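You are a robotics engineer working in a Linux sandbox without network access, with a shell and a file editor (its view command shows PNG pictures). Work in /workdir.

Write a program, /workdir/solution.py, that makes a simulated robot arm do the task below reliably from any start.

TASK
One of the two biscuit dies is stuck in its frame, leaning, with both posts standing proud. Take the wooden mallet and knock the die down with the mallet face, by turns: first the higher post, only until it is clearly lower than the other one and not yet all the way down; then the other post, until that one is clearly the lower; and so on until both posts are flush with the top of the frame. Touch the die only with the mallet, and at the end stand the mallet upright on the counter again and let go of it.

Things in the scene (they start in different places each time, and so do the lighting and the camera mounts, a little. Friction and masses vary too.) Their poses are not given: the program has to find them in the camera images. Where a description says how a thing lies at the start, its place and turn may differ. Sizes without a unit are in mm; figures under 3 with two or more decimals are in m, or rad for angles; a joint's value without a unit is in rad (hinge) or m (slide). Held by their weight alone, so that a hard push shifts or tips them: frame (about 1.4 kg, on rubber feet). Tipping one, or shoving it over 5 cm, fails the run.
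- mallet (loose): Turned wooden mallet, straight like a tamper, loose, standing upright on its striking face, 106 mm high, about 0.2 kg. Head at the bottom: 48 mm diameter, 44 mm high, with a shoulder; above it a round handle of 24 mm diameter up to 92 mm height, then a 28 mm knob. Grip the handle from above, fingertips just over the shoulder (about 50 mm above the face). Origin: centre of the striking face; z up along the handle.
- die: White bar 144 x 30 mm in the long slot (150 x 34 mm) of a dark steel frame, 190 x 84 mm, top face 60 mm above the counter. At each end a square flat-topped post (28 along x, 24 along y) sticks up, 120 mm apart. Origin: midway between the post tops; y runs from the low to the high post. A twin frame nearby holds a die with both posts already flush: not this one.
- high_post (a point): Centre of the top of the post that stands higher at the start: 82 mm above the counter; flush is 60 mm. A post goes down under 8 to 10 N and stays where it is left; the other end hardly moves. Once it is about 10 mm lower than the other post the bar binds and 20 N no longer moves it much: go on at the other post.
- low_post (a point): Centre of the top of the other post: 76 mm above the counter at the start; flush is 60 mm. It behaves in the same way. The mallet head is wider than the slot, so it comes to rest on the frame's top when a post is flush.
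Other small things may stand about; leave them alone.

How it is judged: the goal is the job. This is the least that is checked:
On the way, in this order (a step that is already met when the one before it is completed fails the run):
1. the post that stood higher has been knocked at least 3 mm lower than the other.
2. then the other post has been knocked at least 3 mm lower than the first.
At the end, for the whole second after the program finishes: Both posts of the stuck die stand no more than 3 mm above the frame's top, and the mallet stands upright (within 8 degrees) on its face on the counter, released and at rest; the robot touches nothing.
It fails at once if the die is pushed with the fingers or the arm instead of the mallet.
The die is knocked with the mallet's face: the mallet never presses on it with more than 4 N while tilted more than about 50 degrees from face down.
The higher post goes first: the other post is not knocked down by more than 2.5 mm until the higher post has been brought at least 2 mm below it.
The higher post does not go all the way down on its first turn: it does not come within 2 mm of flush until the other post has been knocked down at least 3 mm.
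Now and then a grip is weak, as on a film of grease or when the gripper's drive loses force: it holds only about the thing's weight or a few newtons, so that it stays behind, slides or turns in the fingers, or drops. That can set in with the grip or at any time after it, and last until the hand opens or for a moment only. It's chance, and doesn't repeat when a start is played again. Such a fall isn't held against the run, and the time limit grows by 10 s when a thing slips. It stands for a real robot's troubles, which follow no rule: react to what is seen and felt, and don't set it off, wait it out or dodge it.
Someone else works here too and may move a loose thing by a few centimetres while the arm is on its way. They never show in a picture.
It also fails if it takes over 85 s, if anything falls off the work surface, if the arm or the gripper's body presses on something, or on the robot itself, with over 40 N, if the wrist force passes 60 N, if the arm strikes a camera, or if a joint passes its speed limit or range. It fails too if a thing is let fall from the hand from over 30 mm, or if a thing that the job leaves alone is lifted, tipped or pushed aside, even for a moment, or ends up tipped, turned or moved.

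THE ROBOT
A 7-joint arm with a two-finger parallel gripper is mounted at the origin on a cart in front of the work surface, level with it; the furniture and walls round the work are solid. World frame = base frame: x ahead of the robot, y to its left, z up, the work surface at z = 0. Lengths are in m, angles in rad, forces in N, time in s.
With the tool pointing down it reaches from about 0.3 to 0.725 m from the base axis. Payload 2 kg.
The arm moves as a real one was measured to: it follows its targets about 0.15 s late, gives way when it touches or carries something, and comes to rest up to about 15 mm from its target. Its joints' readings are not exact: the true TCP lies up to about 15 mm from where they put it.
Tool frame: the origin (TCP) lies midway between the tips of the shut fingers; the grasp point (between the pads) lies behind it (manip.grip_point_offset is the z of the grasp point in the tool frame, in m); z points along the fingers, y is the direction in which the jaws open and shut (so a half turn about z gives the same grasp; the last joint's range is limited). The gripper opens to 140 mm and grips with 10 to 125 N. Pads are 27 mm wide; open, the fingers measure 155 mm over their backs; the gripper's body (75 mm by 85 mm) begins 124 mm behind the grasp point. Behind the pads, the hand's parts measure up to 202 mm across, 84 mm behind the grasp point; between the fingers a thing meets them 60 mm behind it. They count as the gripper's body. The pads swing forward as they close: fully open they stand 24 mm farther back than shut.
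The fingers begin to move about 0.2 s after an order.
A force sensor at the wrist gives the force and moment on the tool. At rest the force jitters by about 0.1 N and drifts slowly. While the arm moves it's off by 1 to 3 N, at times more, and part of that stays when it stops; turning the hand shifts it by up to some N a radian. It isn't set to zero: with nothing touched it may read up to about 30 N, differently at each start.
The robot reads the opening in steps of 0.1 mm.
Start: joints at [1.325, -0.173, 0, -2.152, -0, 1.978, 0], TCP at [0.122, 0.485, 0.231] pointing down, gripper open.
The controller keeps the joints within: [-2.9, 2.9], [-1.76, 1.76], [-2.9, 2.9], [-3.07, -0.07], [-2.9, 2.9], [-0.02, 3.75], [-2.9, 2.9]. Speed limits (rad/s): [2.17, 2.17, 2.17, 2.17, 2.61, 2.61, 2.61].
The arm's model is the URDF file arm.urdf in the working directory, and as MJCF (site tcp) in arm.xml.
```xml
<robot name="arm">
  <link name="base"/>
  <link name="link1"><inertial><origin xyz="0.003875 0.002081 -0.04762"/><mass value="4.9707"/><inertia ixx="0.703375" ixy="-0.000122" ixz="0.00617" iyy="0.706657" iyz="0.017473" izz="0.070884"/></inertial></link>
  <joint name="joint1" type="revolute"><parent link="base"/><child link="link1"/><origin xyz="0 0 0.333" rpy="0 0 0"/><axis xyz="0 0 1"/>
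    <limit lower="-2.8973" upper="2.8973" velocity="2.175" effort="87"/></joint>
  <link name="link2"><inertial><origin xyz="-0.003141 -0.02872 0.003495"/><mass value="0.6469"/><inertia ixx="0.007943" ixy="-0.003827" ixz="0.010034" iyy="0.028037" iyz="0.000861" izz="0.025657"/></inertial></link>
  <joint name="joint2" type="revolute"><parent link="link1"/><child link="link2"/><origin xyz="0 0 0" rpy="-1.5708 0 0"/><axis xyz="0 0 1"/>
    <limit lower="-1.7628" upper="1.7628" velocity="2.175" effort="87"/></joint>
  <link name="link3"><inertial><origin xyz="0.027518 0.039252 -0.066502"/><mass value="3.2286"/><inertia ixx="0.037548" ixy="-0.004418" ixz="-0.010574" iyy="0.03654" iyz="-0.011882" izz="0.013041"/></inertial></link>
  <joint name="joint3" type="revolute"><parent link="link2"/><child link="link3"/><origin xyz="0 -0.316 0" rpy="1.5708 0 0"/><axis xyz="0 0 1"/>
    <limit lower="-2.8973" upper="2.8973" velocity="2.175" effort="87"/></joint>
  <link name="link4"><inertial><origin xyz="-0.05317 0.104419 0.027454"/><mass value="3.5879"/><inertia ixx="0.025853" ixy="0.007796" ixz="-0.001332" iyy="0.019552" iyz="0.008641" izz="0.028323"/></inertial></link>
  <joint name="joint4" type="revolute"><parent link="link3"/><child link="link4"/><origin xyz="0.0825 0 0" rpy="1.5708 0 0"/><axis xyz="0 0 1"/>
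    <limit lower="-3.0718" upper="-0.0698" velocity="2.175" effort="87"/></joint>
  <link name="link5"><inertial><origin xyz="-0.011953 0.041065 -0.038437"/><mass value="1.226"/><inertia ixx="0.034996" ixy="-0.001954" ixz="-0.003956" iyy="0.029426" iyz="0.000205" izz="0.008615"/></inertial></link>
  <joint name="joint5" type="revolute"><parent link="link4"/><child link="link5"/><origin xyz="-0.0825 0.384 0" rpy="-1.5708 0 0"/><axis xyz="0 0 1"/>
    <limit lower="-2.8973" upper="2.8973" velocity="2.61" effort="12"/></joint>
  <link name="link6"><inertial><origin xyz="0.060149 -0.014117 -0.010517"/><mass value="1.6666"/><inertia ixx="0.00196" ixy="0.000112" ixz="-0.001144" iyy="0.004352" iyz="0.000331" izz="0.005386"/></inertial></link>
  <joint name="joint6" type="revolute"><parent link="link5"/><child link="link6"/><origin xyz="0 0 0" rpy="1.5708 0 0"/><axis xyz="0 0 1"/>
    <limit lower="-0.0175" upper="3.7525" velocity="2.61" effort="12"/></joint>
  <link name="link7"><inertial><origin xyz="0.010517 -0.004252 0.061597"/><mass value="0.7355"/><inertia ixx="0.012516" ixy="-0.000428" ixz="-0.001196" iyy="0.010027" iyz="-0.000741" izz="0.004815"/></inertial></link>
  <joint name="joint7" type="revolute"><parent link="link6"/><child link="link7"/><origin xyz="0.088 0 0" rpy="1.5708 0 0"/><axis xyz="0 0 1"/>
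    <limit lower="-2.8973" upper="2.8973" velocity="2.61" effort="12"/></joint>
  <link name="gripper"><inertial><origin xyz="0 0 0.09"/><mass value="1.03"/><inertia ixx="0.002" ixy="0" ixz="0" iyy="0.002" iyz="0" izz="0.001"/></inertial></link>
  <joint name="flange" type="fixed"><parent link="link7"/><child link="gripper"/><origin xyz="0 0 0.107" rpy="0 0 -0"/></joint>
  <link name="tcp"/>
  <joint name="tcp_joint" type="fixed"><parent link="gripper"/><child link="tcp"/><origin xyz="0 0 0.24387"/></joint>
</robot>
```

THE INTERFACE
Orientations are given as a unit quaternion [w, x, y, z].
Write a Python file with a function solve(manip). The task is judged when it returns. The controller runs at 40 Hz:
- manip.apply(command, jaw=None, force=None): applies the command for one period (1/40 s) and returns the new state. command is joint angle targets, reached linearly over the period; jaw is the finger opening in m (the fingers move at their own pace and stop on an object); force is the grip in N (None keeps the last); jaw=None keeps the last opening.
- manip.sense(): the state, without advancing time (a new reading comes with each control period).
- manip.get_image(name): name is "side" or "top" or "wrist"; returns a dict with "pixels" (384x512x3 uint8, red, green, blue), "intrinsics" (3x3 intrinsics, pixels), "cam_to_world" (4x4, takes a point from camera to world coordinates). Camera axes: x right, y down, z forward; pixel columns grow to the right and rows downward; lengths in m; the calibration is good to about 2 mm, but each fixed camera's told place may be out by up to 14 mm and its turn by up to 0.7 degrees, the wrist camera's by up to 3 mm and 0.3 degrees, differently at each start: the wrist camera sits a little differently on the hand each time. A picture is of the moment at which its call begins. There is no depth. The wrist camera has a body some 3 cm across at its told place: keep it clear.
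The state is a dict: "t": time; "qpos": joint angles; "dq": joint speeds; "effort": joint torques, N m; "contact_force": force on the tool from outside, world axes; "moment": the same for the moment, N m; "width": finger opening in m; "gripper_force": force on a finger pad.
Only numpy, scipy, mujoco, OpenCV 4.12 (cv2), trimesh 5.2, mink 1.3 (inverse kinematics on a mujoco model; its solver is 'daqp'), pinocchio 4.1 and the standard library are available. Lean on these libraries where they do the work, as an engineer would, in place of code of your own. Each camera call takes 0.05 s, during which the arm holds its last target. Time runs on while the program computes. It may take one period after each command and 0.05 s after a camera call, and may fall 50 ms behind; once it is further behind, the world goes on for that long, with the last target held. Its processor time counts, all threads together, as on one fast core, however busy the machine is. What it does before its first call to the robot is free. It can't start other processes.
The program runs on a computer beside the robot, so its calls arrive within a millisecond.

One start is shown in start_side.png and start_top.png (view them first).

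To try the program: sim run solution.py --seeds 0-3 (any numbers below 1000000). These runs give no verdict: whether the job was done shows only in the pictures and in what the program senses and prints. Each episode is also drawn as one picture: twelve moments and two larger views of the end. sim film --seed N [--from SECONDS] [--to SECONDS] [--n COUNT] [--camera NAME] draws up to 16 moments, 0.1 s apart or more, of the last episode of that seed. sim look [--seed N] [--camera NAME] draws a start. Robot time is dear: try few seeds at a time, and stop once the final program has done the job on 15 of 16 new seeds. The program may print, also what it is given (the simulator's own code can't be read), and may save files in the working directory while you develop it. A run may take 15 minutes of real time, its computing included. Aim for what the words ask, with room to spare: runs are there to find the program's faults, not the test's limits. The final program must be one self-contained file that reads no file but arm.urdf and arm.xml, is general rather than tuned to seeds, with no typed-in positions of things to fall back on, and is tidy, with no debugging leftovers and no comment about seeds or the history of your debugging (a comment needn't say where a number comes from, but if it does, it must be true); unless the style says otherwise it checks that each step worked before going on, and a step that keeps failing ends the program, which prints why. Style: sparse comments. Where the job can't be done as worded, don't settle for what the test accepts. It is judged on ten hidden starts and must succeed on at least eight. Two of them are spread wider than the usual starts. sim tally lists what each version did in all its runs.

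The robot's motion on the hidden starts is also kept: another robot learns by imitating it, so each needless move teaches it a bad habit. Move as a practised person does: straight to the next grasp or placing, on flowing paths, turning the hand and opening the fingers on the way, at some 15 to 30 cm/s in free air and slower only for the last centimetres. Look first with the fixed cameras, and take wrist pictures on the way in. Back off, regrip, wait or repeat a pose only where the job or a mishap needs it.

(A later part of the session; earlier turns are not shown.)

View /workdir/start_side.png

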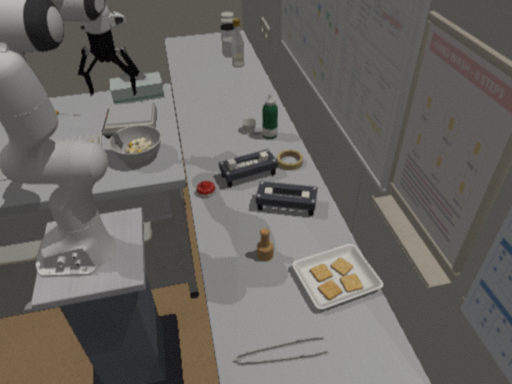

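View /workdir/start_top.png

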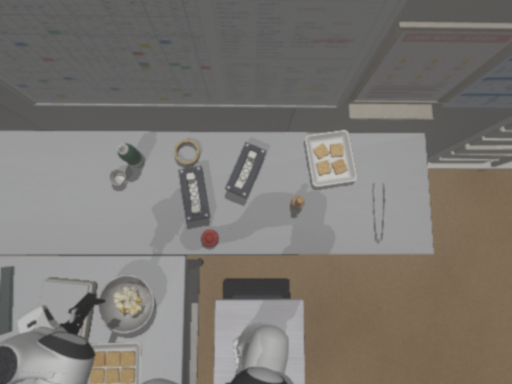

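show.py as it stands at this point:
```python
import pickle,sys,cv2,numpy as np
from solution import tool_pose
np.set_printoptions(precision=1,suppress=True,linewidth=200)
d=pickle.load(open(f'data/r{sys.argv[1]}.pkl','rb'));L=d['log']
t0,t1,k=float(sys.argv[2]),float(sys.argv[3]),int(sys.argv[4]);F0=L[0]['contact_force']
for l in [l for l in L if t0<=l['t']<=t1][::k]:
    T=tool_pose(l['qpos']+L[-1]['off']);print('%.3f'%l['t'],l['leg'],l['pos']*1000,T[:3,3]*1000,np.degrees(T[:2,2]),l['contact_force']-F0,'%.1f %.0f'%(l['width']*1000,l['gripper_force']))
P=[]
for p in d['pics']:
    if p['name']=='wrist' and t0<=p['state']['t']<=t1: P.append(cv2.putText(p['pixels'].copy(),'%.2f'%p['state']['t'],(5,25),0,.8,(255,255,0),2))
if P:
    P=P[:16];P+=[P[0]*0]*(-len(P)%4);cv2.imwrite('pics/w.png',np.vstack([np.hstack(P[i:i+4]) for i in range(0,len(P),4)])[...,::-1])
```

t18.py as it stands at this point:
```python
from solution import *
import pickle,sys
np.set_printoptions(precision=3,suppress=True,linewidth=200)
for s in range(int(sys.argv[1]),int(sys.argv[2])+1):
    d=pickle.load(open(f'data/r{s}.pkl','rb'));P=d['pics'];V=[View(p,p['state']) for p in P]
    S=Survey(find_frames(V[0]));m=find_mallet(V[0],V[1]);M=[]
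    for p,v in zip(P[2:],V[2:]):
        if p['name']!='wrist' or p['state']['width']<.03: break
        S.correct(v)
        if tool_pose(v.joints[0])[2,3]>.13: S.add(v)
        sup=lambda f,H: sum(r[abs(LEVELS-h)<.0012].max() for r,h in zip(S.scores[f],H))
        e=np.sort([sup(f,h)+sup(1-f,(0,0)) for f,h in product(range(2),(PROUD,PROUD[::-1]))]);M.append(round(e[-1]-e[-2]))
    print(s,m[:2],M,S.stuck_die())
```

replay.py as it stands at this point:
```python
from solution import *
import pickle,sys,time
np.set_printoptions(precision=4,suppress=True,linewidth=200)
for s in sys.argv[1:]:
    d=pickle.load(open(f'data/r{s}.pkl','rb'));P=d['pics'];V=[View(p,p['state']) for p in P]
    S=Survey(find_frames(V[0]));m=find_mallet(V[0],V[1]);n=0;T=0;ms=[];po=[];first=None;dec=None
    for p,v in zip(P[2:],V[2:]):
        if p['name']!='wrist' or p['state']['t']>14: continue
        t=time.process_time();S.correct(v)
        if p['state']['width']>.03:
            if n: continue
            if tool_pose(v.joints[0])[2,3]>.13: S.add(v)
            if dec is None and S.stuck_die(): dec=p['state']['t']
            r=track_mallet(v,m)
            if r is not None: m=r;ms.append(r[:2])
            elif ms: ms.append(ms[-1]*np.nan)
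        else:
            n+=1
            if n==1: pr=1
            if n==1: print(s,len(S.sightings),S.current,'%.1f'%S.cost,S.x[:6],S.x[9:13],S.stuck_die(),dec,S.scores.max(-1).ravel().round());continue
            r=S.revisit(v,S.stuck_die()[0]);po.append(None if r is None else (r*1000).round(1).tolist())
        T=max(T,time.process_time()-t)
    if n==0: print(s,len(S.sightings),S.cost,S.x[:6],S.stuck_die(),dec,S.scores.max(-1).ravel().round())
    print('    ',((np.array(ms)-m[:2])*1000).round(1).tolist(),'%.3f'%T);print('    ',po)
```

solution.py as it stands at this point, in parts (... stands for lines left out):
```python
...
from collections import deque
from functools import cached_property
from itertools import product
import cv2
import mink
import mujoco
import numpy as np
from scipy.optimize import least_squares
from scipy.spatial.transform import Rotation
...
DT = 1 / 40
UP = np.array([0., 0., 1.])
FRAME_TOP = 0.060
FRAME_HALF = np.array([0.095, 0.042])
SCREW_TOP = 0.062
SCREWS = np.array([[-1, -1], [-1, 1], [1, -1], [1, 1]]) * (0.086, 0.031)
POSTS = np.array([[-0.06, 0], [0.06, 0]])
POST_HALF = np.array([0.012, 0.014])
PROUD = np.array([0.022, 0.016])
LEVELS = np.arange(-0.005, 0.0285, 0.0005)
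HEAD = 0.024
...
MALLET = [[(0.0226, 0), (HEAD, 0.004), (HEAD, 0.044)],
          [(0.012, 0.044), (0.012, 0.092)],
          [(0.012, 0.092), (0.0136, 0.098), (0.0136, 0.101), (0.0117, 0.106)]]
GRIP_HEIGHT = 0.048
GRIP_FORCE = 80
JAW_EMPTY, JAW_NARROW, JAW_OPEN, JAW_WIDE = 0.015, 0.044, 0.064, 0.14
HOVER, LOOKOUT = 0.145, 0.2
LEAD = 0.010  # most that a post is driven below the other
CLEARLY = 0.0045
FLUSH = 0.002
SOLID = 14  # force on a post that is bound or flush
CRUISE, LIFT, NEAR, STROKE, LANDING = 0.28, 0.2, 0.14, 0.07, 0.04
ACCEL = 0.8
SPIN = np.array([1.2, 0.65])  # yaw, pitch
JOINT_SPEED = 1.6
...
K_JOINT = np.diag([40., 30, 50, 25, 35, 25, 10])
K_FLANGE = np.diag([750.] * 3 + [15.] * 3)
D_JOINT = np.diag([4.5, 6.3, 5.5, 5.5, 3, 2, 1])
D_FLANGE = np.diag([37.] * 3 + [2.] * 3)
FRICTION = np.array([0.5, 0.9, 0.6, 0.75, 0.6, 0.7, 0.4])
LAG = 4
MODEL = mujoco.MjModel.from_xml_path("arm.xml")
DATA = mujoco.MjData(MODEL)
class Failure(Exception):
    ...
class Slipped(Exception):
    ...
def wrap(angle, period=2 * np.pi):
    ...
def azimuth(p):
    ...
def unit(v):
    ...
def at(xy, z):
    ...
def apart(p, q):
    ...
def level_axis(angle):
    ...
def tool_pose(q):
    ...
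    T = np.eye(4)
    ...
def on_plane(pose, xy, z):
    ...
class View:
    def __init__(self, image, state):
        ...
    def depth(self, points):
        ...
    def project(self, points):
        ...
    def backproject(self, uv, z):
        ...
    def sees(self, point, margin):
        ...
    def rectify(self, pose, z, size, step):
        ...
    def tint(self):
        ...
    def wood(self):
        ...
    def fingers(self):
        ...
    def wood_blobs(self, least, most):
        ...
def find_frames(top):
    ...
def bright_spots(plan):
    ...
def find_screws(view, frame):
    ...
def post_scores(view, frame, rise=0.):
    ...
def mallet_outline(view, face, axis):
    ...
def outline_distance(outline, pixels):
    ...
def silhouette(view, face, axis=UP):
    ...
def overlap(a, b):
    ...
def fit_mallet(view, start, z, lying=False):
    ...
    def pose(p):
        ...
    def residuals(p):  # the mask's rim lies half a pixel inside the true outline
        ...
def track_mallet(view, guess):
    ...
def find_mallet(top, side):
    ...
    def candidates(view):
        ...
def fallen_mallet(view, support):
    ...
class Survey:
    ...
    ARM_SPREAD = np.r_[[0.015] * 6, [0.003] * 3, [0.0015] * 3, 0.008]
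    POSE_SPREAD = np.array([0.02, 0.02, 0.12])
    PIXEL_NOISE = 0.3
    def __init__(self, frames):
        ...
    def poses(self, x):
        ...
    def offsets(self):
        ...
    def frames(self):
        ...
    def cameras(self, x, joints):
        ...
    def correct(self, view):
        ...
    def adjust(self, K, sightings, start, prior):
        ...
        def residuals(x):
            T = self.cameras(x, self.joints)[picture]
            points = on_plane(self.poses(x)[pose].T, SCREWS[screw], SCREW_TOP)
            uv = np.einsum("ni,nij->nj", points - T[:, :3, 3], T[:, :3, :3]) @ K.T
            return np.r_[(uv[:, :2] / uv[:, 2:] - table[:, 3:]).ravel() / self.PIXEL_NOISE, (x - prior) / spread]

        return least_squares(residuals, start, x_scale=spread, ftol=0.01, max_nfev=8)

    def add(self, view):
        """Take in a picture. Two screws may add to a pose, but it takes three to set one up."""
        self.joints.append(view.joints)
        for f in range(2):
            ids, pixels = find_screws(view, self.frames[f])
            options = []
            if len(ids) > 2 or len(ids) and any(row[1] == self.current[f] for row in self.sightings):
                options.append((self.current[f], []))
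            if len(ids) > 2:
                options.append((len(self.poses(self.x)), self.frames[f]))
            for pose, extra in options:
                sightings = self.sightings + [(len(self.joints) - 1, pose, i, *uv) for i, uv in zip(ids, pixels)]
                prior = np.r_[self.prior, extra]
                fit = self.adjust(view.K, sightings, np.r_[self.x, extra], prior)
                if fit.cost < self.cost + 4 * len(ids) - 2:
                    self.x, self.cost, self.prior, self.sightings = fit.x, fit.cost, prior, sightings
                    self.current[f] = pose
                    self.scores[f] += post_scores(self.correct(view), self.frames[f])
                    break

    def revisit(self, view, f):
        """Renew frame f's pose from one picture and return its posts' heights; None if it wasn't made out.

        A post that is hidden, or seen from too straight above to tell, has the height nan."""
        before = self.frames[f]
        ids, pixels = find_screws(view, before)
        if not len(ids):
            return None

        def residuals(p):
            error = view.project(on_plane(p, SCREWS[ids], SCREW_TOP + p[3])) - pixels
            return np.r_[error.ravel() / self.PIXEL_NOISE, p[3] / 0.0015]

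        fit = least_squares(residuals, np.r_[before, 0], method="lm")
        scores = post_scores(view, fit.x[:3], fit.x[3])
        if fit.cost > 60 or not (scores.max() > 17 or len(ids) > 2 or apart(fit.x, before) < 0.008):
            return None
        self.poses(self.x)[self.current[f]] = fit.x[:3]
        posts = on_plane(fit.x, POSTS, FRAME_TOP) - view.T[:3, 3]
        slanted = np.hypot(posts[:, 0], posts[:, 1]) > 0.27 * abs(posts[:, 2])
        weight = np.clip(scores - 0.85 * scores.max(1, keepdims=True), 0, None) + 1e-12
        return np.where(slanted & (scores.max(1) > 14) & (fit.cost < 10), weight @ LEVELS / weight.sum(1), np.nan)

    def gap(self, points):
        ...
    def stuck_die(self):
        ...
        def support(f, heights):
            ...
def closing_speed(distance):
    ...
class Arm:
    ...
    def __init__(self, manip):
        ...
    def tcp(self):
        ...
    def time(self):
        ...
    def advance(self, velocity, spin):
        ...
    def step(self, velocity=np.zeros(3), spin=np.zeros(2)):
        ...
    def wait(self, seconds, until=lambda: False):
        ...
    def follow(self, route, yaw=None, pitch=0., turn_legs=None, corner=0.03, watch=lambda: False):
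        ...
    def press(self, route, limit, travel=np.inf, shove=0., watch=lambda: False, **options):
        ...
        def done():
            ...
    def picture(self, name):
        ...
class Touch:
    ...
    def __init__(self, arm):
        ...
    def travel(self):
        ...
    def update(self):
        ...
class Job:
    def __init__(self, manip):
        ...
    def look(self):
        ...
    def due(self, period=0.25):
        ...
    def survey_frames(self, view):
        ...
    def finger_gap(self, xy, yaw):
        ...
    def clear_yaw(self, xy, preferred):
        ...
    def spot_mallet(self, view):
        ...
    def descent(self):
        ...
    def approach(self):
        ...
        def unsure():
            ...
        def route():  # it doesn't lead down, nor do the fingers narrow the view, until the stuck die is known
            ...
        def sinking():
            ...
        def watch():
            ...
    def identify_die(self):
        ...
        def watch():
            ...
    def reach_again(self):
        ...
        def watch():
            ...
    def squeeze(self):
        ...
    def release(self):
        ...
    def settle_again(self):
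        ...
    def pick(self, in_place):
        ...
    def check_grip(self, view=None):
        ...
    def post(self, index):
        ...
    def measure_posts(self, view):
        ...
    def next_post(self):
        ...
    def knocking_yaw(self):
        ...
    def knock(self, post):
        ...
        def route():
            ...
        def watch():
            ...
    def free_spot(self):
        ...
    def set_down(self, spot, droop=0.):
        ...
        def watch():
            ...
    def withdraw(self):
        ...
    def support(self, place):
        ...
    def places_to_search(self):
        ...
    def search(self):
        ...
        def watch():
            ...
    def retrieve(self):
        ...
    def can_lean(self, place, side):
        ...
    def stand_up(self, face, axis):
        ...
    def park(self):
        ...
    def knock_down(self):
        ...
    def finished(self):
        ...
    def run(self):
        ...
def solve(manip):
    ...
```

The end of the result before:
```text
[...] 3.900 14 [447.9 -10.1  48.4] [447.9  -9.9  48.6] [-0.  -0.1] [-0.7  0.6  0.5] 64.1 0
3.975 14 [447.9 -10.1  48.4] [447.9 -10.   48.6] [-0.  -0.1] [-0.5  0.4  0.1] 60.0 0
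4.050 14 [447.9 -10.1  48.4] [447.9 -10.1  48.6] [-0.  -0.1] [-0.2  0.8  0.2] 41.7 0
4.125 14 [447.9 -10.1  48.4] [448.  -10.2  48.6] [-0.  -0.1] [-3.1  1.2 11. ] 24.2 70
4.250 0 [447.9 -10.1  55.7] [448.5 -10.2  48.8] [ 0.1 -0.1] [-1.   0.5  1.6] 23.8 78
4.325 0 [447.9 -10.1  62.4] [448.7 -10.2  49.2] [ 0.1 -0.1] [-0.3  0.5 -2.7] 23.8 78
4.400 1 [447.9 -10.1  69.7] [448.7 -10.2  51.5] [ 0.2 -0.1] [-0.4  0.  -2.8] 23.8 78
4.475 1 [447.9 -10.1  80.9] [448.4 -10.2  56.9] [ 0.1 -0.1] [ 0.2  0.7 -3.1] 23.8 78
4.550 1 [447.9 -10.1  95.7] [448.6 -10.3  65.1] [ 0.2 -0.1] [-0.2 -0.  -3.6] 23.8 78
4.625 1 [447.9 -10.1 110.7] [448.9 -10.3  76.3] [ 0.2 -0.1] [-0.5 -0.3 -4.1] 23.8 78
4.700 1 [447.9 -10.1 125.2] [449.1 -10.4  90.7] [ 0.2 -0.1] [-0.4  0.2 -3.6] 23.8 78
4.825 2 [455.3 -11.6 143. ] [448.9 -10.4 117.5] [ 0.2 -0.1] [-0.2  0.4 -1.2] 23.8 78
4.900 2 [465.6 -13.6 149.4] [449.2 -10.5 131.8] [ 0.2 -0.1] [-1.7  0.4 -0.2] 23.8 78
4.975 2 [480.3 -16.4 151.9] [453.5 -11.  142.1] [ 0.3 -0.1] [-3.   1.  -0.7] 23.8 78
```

```bash
cd /workdir && python show.py 10 1 5.2 6
```

View /workdir/pics/w.png

```text
1.000 3 [296.8 406.  233.8] [249.4 427.  226.5] [-1.5  0.2] [ 0.2 -0.2 -0.6] 140.0 0
1.200 4 [343.2 374.8 232.5] [298.5 400.3 227.8] [-1.4  0.5] [-1.4  2.5 -0.4] 140.0 0
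1.350 4 [375.5 347.9 230.5] [333.7 377.2 227.6] [-1.3  0.6] [-0.   0.8 -0.3] 140.0 0
1.550 6 [413.6 307.2 226. ] [378.6 340.6 228.9] [-0.9  0.8] [-1.5  1.6 -0.7] 140.0 0
1.700 7 [437.  272.7 221.2] [407.1 309.9 226.4] [-0.7  0.8] [0.7 0.2 1.2] 140.0 0
1.900 8 [459.2 222.1 212.8] [439.1 263.9 219.8] [-0.6  0.7] [-0.5  3.8 -0.6] 140.0 0
2.050 9 [469.  182.1 205.2] [456.9 226.6 212.6] [-0.5  0.6] [0.7 1.5 0.3] 140.0 0
2.250 10 [473.4 127.3 194.9] [470.  172.5 200.8] [-0.4  0.4] [0.7 2.3 0.5] 140.0 0
2.400 11 [472.6  93.1 187.9] [473.  131.7 193.4] [-0.3  0.4] [ 0.7  0.9 -0.3] 140.0 0
2.600 12 [467.3  53.7 177.9] [470.2  78.7 183.3] [-0.2  0.3] [ 0.8 -1.5 -0.2] 140.0 0
2.800 12 [453.7   5.7 162.3] [463.5  41.6 172.3] [-0.2  0.3] [ 1.1  3.3 -0.2] 140.0 0
3.000 12 [443.5 -30.9 150.5] [448.7  -8.9 156.2] [-0.1  0.1] [ 0.  -0.4 -0.9] 140.0 0
3.200 12 [439.4 -46.4 145.4] [440.7 -38.7 147. ] [-0.   0.1] [-0.2 -1.7 -0.6] 140.0 0
3.400 0 [439.1 -47.3 155.3] [439.2 -45.7 145. ] [-0.  -0.1] [ 0.5  0.  -0.3] 140.0 0
3.550 1 [439.6 -47.1 173.2] [440.6 -44.7 152.9] [ 0.3 -0.2] [ 0.1  0.6 -2.3] 140.0 0
3.750 1 [462.4 -39.6 198. ] [444.4 -45.  183.2] [ 0.6 -0.3] [-0.5 -1.3  1.5] 140.0 0
3.900 1 [479.  -34.1 199.7] [461.8 -40.4 198.9] [ 0.6 -0.3] [-0.1 -0.   1.6] 140.0 0
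4.100 1 [508.9 -24.3 200. ] [489.3 -31.  199. ] [ 0.3 -0.2] [ 0.6  1.4 -0.8] 140.0 0
4.250 1 [525.5 -18.8 200. ] [509.2 -24.5 198.7] [ 0.2 -0.2] [-0.1  0.3 -0.1] 140.0 0
4.450 1 [534.1 -16.  188.8] [533.1 -15.8 197.9] [ 0.2 -0.1] [ 1.4 -0.3  1. ] 140.0 0
4.600 1 [518.5 -21.2 182.4] [532.8 -15.5 189.3] [-0.4 -0.1] [ 1.9 -0.3 -0.7] 117.6 0
4.750 1 [486.3 -31.9 172. ] [518.6 -20.1 181.5] [-0.6 -0.1] [ 1.7  0.8 -0.1] 80.2 0
4.900 1 [458.3 -41.2 157. ] [488.1 -30.6 171.8] [-0.5 -0. ] [-0.7  1.1  0.5] 64.1 0
5.100 2 [440.6 -46.6 135.4] [450.3 -43.2 153.2] [-0.3  0. ] [-0.9 -0.8 -1. ] 64.1 0
```

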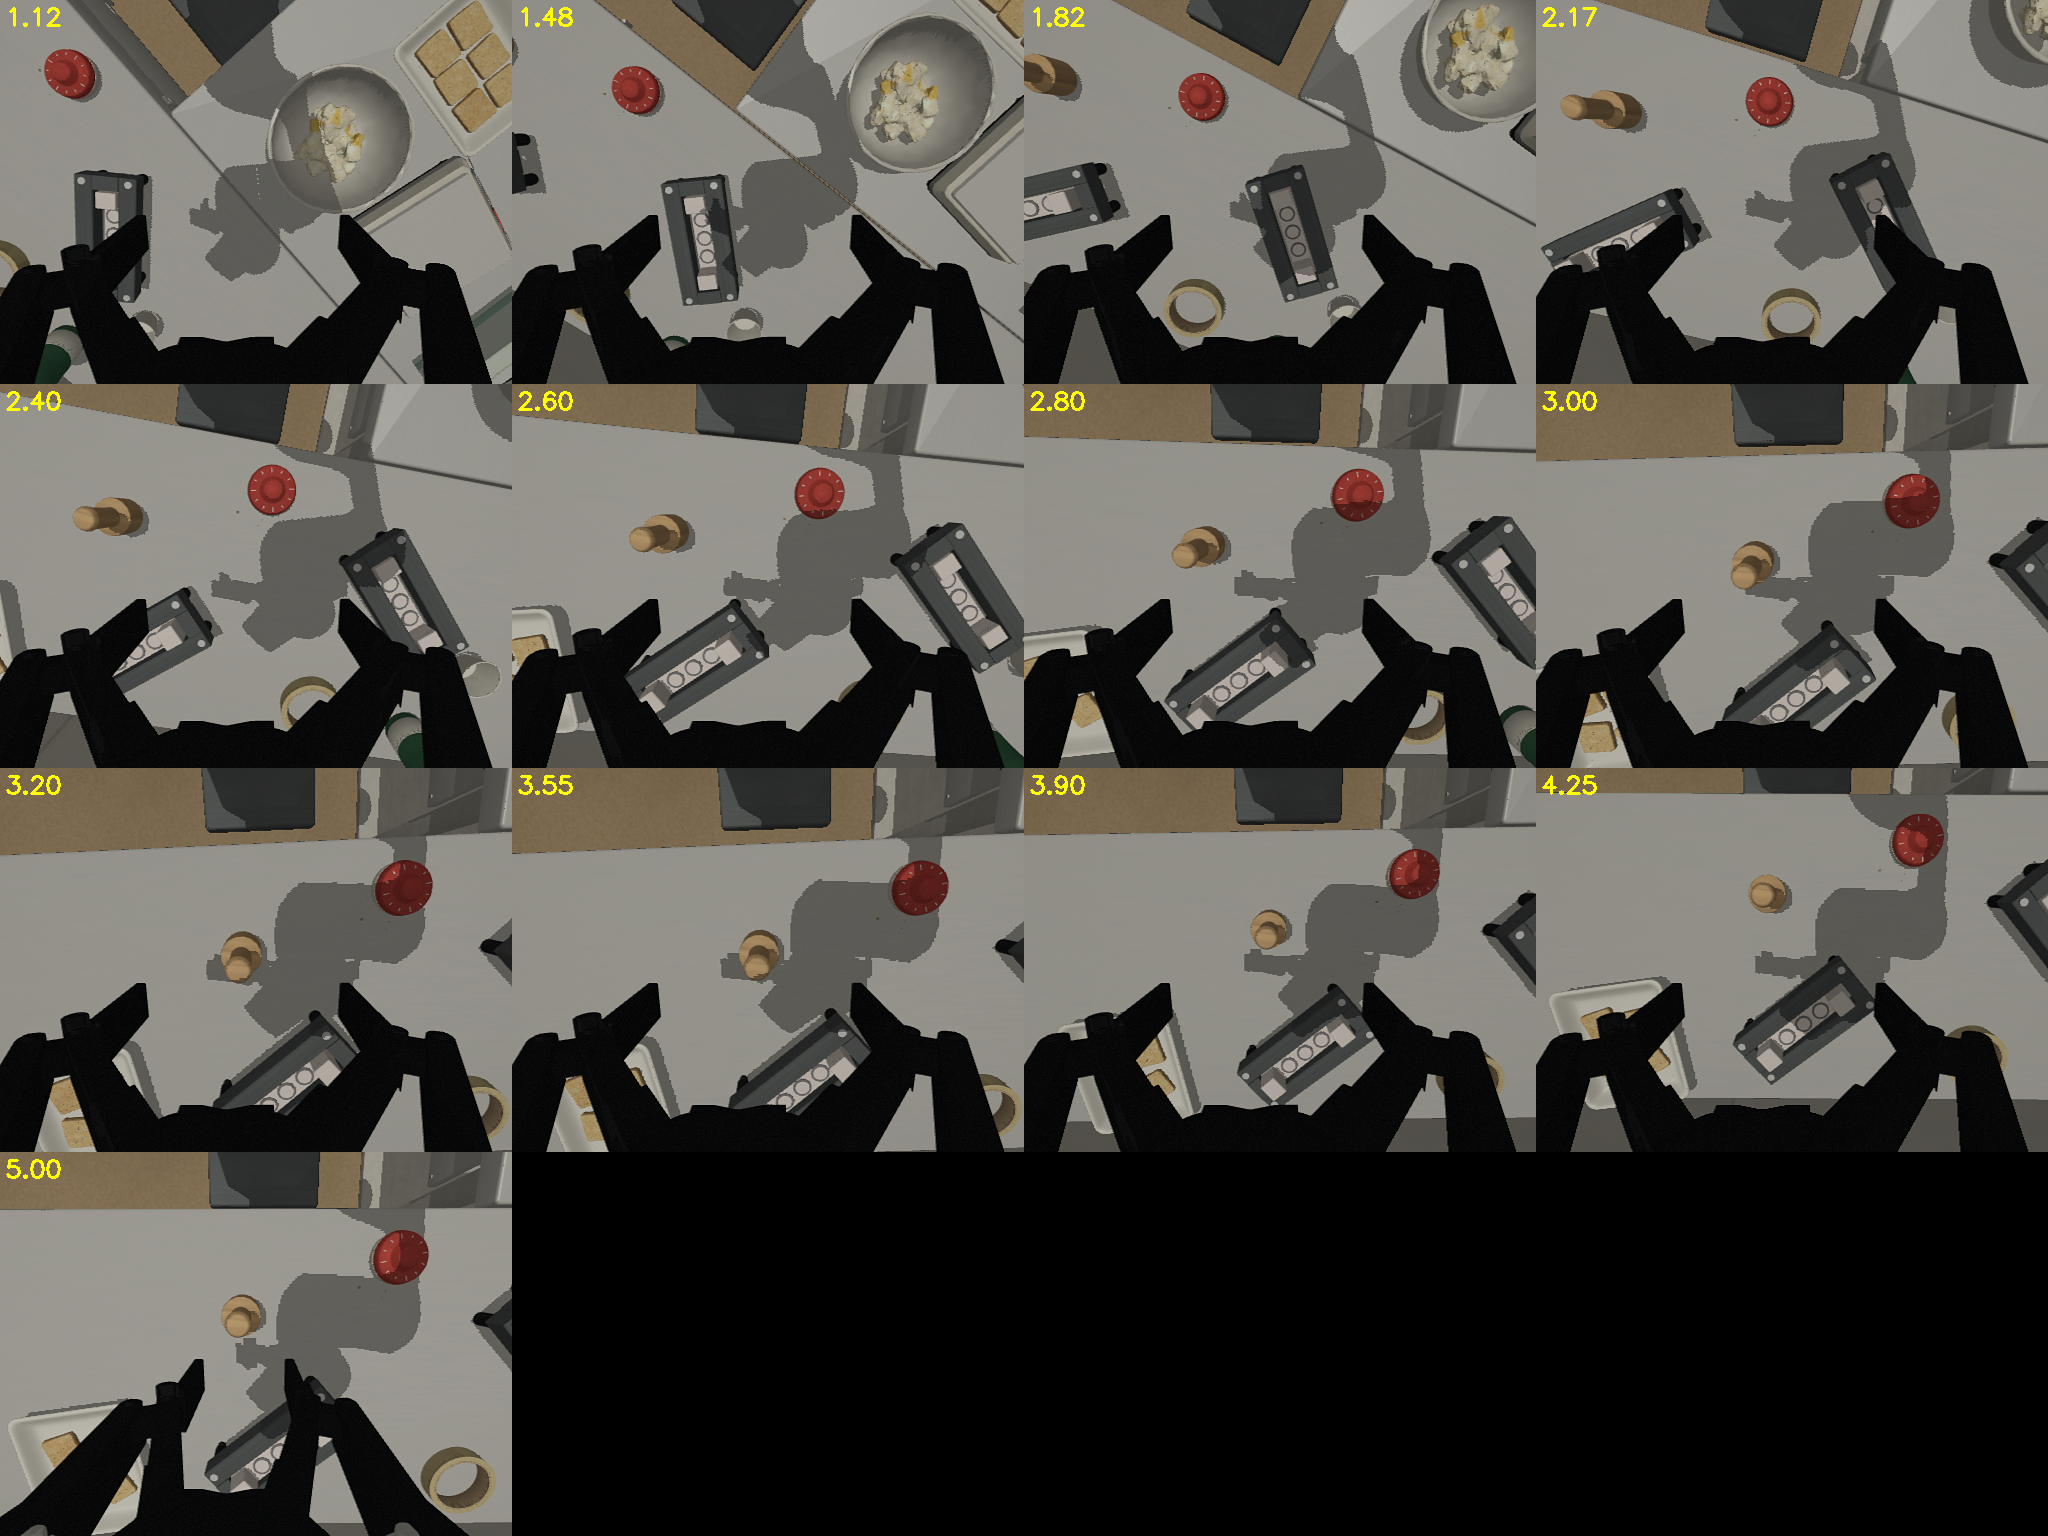

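```bash
cd /workdir && cat > t19.py <<'E'
from solution import *
import pickle,sys
d=pickle.load(open(f'data/r{sys.argv[1]}.pkl','rb'));P=d['pics'];V=[View(p,p['state']) for p in P]
S=Survey(find_frames(V[0]));out=[];f=int(sys.argv[2])
for p,v in zip(P[2:],V[2:]):
    t=p['state']['t']
    if t>4: break
    S.correct(v)
    if t>2.3:
        plan,H=v.rectify(S.frames[f],SCREW_TOP,(340,230),.001);im=cv2.cvtColor(np.uint8(np.clip(plan*1.6,0,255)),cv2.COLOR_GRAY2BGR)
        for c in bright_spots(plan): cv2.circle(im,tuple(np.int32(c)),9,(0,0,255))
        print(t,find_screws(v,S.frames[f])[0]);out.append(im)
    S.add(v)
out=out[:6];cv2.imwrite('pics/w.png',cv2.resize(np.vstack([np.hstack(out[:3]),np.hstack(out[3:])]),None,fx=1.5,fy=1.5))
E
python t19.py 10 1
```

View /workdir/pics/w.png

```text
2.4 [2 3]
2.6 []
2.8 [1 3]
3.0 [2 3]
3.2 []
3.55 []
3.9 [1 3]
```

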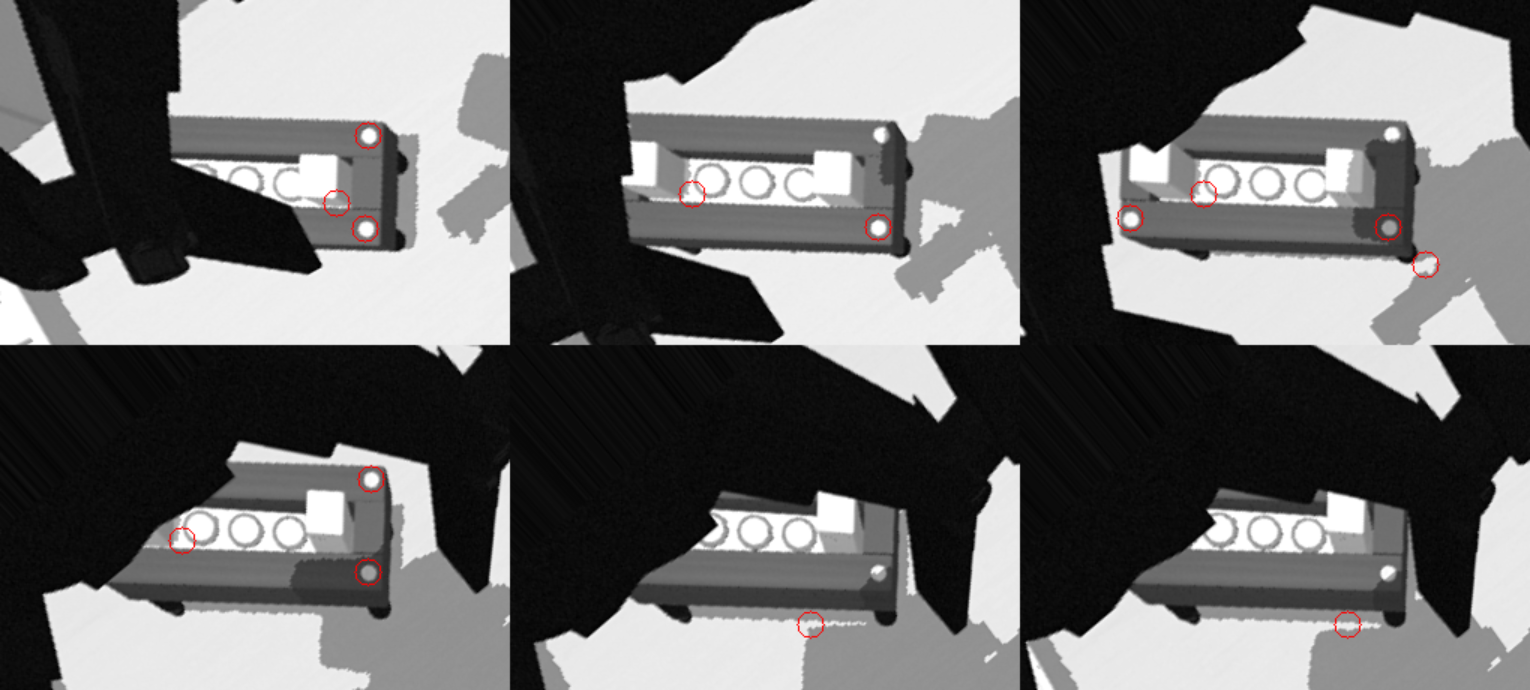

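```bash
cd /workdir && OMP_NUM_THREADS=1 python t18.py 0 23 > /tmp/before.txt; python - <<'E'
exec(open('ed.py').read())
between("    def add(self, view):","    def revisit(self, view, f):",'''    def add(self, view):
        """Take in a picture. It takes three screws, or two and a post's outline, to set a pose up."""
        self.joints.append(view.joints)
        for f in range(2):
            ids, pixels = find_screws(view, self.frames[f])
            options = [(self.current[f], [])] if len(ids) else []
            if len(ids) > 2:
                options.append((len(self.poses(self.x)), self.frames[f]))
            for pose, extra in options:
                sightings = self.sightings + [(len(self.joints) - 1, pose, i, *uv) for i, uv in zip(ids, pixels)]
                prior = np.r_[self.prior, extra]
                fit = self.adjust(view.K, sightings, np.r_[self.x, extra], prior)
                view.T = self.cameras(fit.x, [view.joints])[0]
                scores = post_scores(view, self.poses(fit.x)[pose])
                credible = len(ids) > 2 or scores.max() > 17 or any(row[1] == pose for row in self.sightings)
                if credible and fit.cost < self.cost + 4 * len(ids) - 2:
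                    self.x, self.cost, self.prior, self.sightings = fit.x, fit.cost, prior, sightings
                    self.current[f] = pose
                    self.scores[f] += scores
                    break
            self.correct(view)

''')
save()
E
OMP_NUM_THREADS=1 python t18.py 0 23 > /tmp/after.txt; diff /tmp/before.txt /tmp/after.txt; OMP_NUM_THREADS=1 python replay.py $(seq 0 23) 100 | grep -v '^     \[\[\|^     \[None\|^     \[\]'; OMP_NUM_THREADS=1 python replay.py $(seq 0 23) | grep -o ' 0\.[0-9][0-9][0-9]$' | sort | tail -3
```

```text
1c1
< 0 [ 0.502 -0.255] [0, 0, 0, 0, 0, 0, 0, 14, 45, 73, 104, 104, 129, 129, 129, 129] (0, array([0.022, 0.016]))
---
> 0 [ 0.502 -0.255] [0, 0, 0, 0, 0, 22, 22, 36, 67, 96, 127, 127, 151, 151, 151, 151] (0, array([0.022, 0.016]))
3,11c3,11
< 2 [ 0.431 -0.202] [0, 0, 0, 0, 0, 0, 28, 53, 85, 106, 106, 106] (0, array([0.022, 0.016]))
< 3 [ 0.492 -0.252] [0, 0, 0, 0, 0, 34, 68, 83, 83, 83, 83, 83] (1, array([0.016, 0.022]))
< 4 [ 0.397 -0.104] [0, 0, 0, 0, 0, 0, 41, 41, 66, 66] (1, array([0.022, 0.016]))
< 5 [ 0.42  -0.144] [0, 0, 0, 0, 21, 38, 59, 77, 89, 89, 89] (0, array([0.016, 0.022]))
< 6 [ 0.431 -0.199] [0, 0, 0, 0, 0, 33, 67, 78, 107, 107] (1, array([0.016, 0.022]))
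< 7 [ 0.408 -0.281] [0, 0, 0, 31, 31, 46, 46, 46, 46, 46, 46, 46] (1, array([0.016, 0.022]))
< 8 [ 0.513 -0.124] [0, 0, 0, 0, 0, 0, 16, 35, 47, 47] (0, array([0.016, 0.022]))
< 9 [ 0.591 -0.058] [0, 0, 20, 47, 72, 107, 107, 107] (1, array([0.016, 0.022]))
< 10 [ 0.436 -0.027] [0, 0, 0, 0, 0, 0, 0, 0, 0, 0, 0, 0, 31, 31, 31] (1, array([0.022, 0.016]))
---
> 2 [ 0.431 -0.202] [0, 0, 0, 0, 17, 17, 44, 70, 101, 122, 122, 122] (0, array([0.022, 0.016]))
> 3 [ 0.492 -0.252] [0, 0, 0, 20, 20, 52, 87, 103, 103, 103, 103, 103] (1, array([0.016, 0.022]))
> 4 [ 0.397 -0.104] [0, 0, 0, 0, 0, 22, 63, 63, 88, 88] (1, array([0.022, 0.016]))
> 5 [ 0.42  -0.144] [0, 0, 0, 21, 43, 62, 83, 102, 114, 114, 114] (0, array([0.016, 0.022]))
> 6 [ 0.431 -0.199] [0, 0, 0, 0, 0, 32, 66, 77, 106, 106] (1, array([0.016, 0.022]))
> 7 [ 0.408 -0.281] [5, 12, 12, 48, 48, 65, 65, 65, 65, 65, 65, 65] (1, array([0.016, 0.022]))
> 8 [ 0.513 -0.124] [0, 0, 0, 0, 14, 14, 30, 50, 61, 61] (0, array([0.016, 0.022]))
> 9 [ 0.591 -0.058] [0, 0, 20, 46, 71, 106, 106, 106] (1, array([0.016, 0.022]))
> 10 [ 0.436 -0.027] [0, 0, 0, 0, 0, 13, 13, 41, 60, 60, 60, 94, 125, 125, 125] (1, array([0.022, 0.016]))
13,15c13,15
< 12 [ 0.435 -0.189] [0, 0, 0, 12, 29, 52, 79, 102, 102, 102] (0, array([0.022, 0.016]))
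< 13 [ 0.599 -0.083] [0, 0, 0, 28, 58, 93, 93, 93, 93, 93] (1, array([0.022, 0.016]))
< 14 [ 0.436 -0.157] [0, 0, 27, 44, 48, 78, 88, 88, 88, 88] (0, array([0.022, 0.016]))
---
> 12 [ 0.435 -0.189] [0, 0, 8, 20, 37, 61, 88, 111, 111, 111] (0, array([0.022, 0.016]))
> 13 [ 0.599 -0.083] [0, 15, 30, 58, 88, 123, 123, 123, 123, 123] (1, array([0.022, 0.016]))
> 14 [ 0.436 -0.157] [0, 14, 40, 56, 60, 89, 99, 99, 99, 99] (0, array([0.022, 0.016]))
17,19c17,19
< 16 [ 0.455 -0.118] [0, 0, 28, 45, 73, 103, 114, 114, 114] (0, array([0.016, 0.022]))
< 17 [ 0.342 -0.289] [0, 0, 0, 0, 17, 17, 47, 64, 64, 64, 64] (1, array([0.016, 0.022]))
< 18 [ 0.475 -0.277] [0, 0, 0, 24, 49, 49, 49, 49, 49, 49] (1, array([0.022, 0.016]))
---
> 16 [ 0.455 -0.118] [16, 37, 64, 82, 110, 140, 151, 151, 151] (0, array([0.016, 0.022]))
> 17 [ 0.342 -0.289] [0, 0, 0, 0, 17, 50, 79, 96, 96, 96, 96] (1, array([0.016, 0.022]))
> 18 [ 0.475 -0.277] [0, 0, 12, 37, 62, 62, 62, 62, 62, 62] (1, array([0.022, 0.016]))
21c21
< 20 [ 0.487 -0.264] [0, 0, 27, 41, 54, 74, 74, 74, 74, 74] (1, array([0.016, 0.022]))
---
> 20 [ 0.487 -0.264] [0, 24, 52, 65, 78, 98, 98, 98, 98, 98] (1, array([0.016, 0.022]))
23,24c23,24
< 22 [ 0.453 -0.24 ] [0, 0, 0, 34, 69, 69, 69, 69, 69, 69, 69] (1, array([0.016, 0.022]))
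< 23 [ 0.479 -0.111] [0, 0, 0, 0, 23, 46, 72, 72, 72] (0, array([0.022, 0.016]))
---
> 22 [ 0.453 -0.24 ] [22, 22, 51, 87, 120, 120, 120, 120, 120, 120, 120] (1, array([0.016, 0.022]))
> 23 [ 0.479 -0.111] [0, 15, 15, 29, 52, 75, 102, 102, 102] (0, array([0.022, 0.016]))
0 33 [0, 1] 6.3 [ 0.0041 -0.0001 -0.0094  0.0276  0.0013 -0.0274] [-0.0007 -0.0007 -0.0002 -0.0001] (0, array([0.022, 0.016])) 1.6 [ 91. 107. 125. 127.]
1 31 [0, 1] 5.5 [ 0.0041  0.0026 -0.0091  0.0236  0.0025 -0.0196] [-0.     -0.0007 -0.0003 -0.0002] (0, array([0.022, 0.016])) 1.325 [75. 65. 83. 92.]
2 23 [2, 1] 3.4 [ 0.0014 -0.0043 -0.009   0.0177  0.0007 -0.0223] [-0.0003 -0.0003 -0.0001  0.0014] (0, array([0.022, 0.016])) 1.7083 [ 69. 115.  44.  46.]
3 25 [0, 2] 5.7 [ 0.0047 -0.01   -0.0095  0.0251  0.0024 -0.0243] [-0.0008 -0.      0.0002 -0.0005] (1, array([0.016, 0.022])) 1.325 [88. 70. 85. 46.]
4 23 [0, 1] 4.0 [ 0.0047  0.0002 -0.0011  0.024  -0.0041 -0.021 ] [-0.0008 -0.0001  0.      0.0021] (1, array([0.022, 0.016])) 2.1083 [ 63. 104.  35.  68.]
5 26 [0, 1] 4.1 [ 0.0101 -0.0005  0.001   0.0225  0.0002 -0.0258] [-0.0009  0.0001  0.0001  0.0007] (0, array([0.016, 0.022])) 1.3167 [112.  61.  71.  58.]
6 28 [0, 1] 4.2 [ 0.0057 -0.0044 -0.0109  0.0226  0.0056 -0.0227] [-0.0008  0.0001  0.0003  0.0002] (1, array([0.016, 0.022])) 2.1167 [96. 74. 80. 72.]
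7 22 [0, 1] 3.2 [ 0.0071  0.0002 -0.0054  0.0232  0.0006 -0.0193] [-0.0006 -0.0002  0.0002  0.0004] (1, array([0.016, 0.022])) 0.6083 [99. 88. 80. 24.]
8 29 [0, 1] 5.2 [ 0.0049 -0.001  -0.0087  0.0191  0.003  -0.0197] [-0.0007 -0.0007 -0.0001  0.0056] (0, array([0.016, 0.022])) 1.7333 [47. 73. 99. 72.]
9 30 [0, 1] 12.4 [ 0.0064  0.0076 -0.0072  0.0219  0.0065 -0.024 ] [-0.0007 -0.0009  0.0003  0.0037] (1, array([0.016, 0.022])) 1.875 [102.  99.  75.  78.]
10 32 [0, 1] 6.2 [ 0.0021  0.0027 -0.0061  0.0261 -0.002  -0.0213] [-0.0007 -0.0009 -0.0004  0.0006] (1, array([0.022, 0.016])) 2.4 [117.  88.  60.  94.]
11 17 [0, 1] 5.8 [-0.0013 -0.0004 -0.0127  0.0176  0.0008 -0.0195] [-0.0002 -0.0004  0.0001  0.008 ] (0, array([0.022, 0.016])) 2.65 [35. 16. 52. 35.]
12 26 [0, 1] 8.0 [ 0.006   0.0005 -0.011   0.0256  0.0072 -0.0259] [-0.0007  0.0003  0.0004  0.0018] (0, array([0.022, 0.016])) 1.3667 [101. 113.  53.  57.]
13 27 [0, 2] 8.7 [ 0.0095  0.0065 -0.0043  0.0215  0.0053 -0.023 ] [-0.002  -0.0009  0.      0.0001] (1, array([0.022, 0.016])) 1.0167 [ 66.  82.  68. 101.]
14 33 [0, 1] 6.0 [ 0.0005 -0.0013 -0.0119  0.025   0.004  -0.026 ] [-0.0008 -0.0005  0.0003  0.0012] (0, array([0.022, 0.016])) 1.1667 [ 89.  57.  99. 100.]
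15 22 [0, 1] 16.6 [ 0.0111 -0.0012 -0.0059  0.0263  0.0016 -0.0225] [-0.0001 -0.0006  0.0001  0.0151] (1, array([0.022, 0.016])) 2.4417 [27. 46. 39. 31.]
16 31 [2, 1] 7.0 [ 0.0051 -0.003  -0.0095  0.0216  0.0027 -0.0216] [-0.0007 -0.0002  0.0003  0.0016] (0, array([0.016, 0.022])) 0.7667 [137.  85.  84.  65.]
17 26 [0, 1] 5.1 [ 0.0118  0.0053 -0.0038  0.023   0.0053 -0.0261] [-0.0006  0.      0.0004 -0.0004] (1, array([0.016, 0.022])) 2.0333 [67. 96. 93. 42.]
18 33 [0, 1] 4.7 [ 0.0026  0.0016 -0.0137  0.0221  0.0054 -0.0254] [-0.0007 -0.0003  0.0001  0.0028] (1, array([0.022, 0.016])) 1.725 [116. 134.  36.  56.]
19 29 [0, 1] 17.6 [ 0.0002  0.0094 -0.0159  0.0244  0.0088 -0.0291] [0.     0.0001 0.0006 0.0086] (1, array([0.022, 0.016])) 1.7083 [44. 64. 58. 29.]
20 30 [0, 2] 6.6 [ 0.0037 -0.0001 -0.0092  0.0244  0.0003 -0.0235] [-0.0009  0.0005  0.0004  0.0009] (1, array([0.016, 0.022])) 1.25 [107.  84.  69.  57.]
21 30 [0, 1] 4.6 [ 0.0089  0.0027 -0.0037  0.0222  0.0025 -0.0218] [-0.001  -0.0001  0.0004 -0.0006] (1, array([0.022, 0.016])) 2.3 [95. 92. 75. 87.]
22 30 [0, 1] 12.0 [ 0.0006  0.0018 -0.0083  0.0233 -0.0003 -0.0223] [-0.0008  0.0002  0.0001  0.0004] (1, array([0.016, 0.022])) 0.5833 [114. 105.  63.  90.]
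23 28 [2, 1] 10.4 [ 0.0013 -0.0107 -0.018   0.0199  0.0094 -0.0233] [-0.0007 -0.0004  0.0004 -0.0002] (0, array([0.022, 0.016])) 1.1167 [ 52. 104. 112.  85.]
100 30 [0, 3] 17.3 [-0.0009 -0.0092 -0.0137  0.0194  0.0053 -0.0206] [-0.0007 -0.0005  0.0002  0.0125] (1, array([0.022, 0.016])) 2.475 [65. 62. 35. 47.]
 0.043
 0.048
 0.056
```

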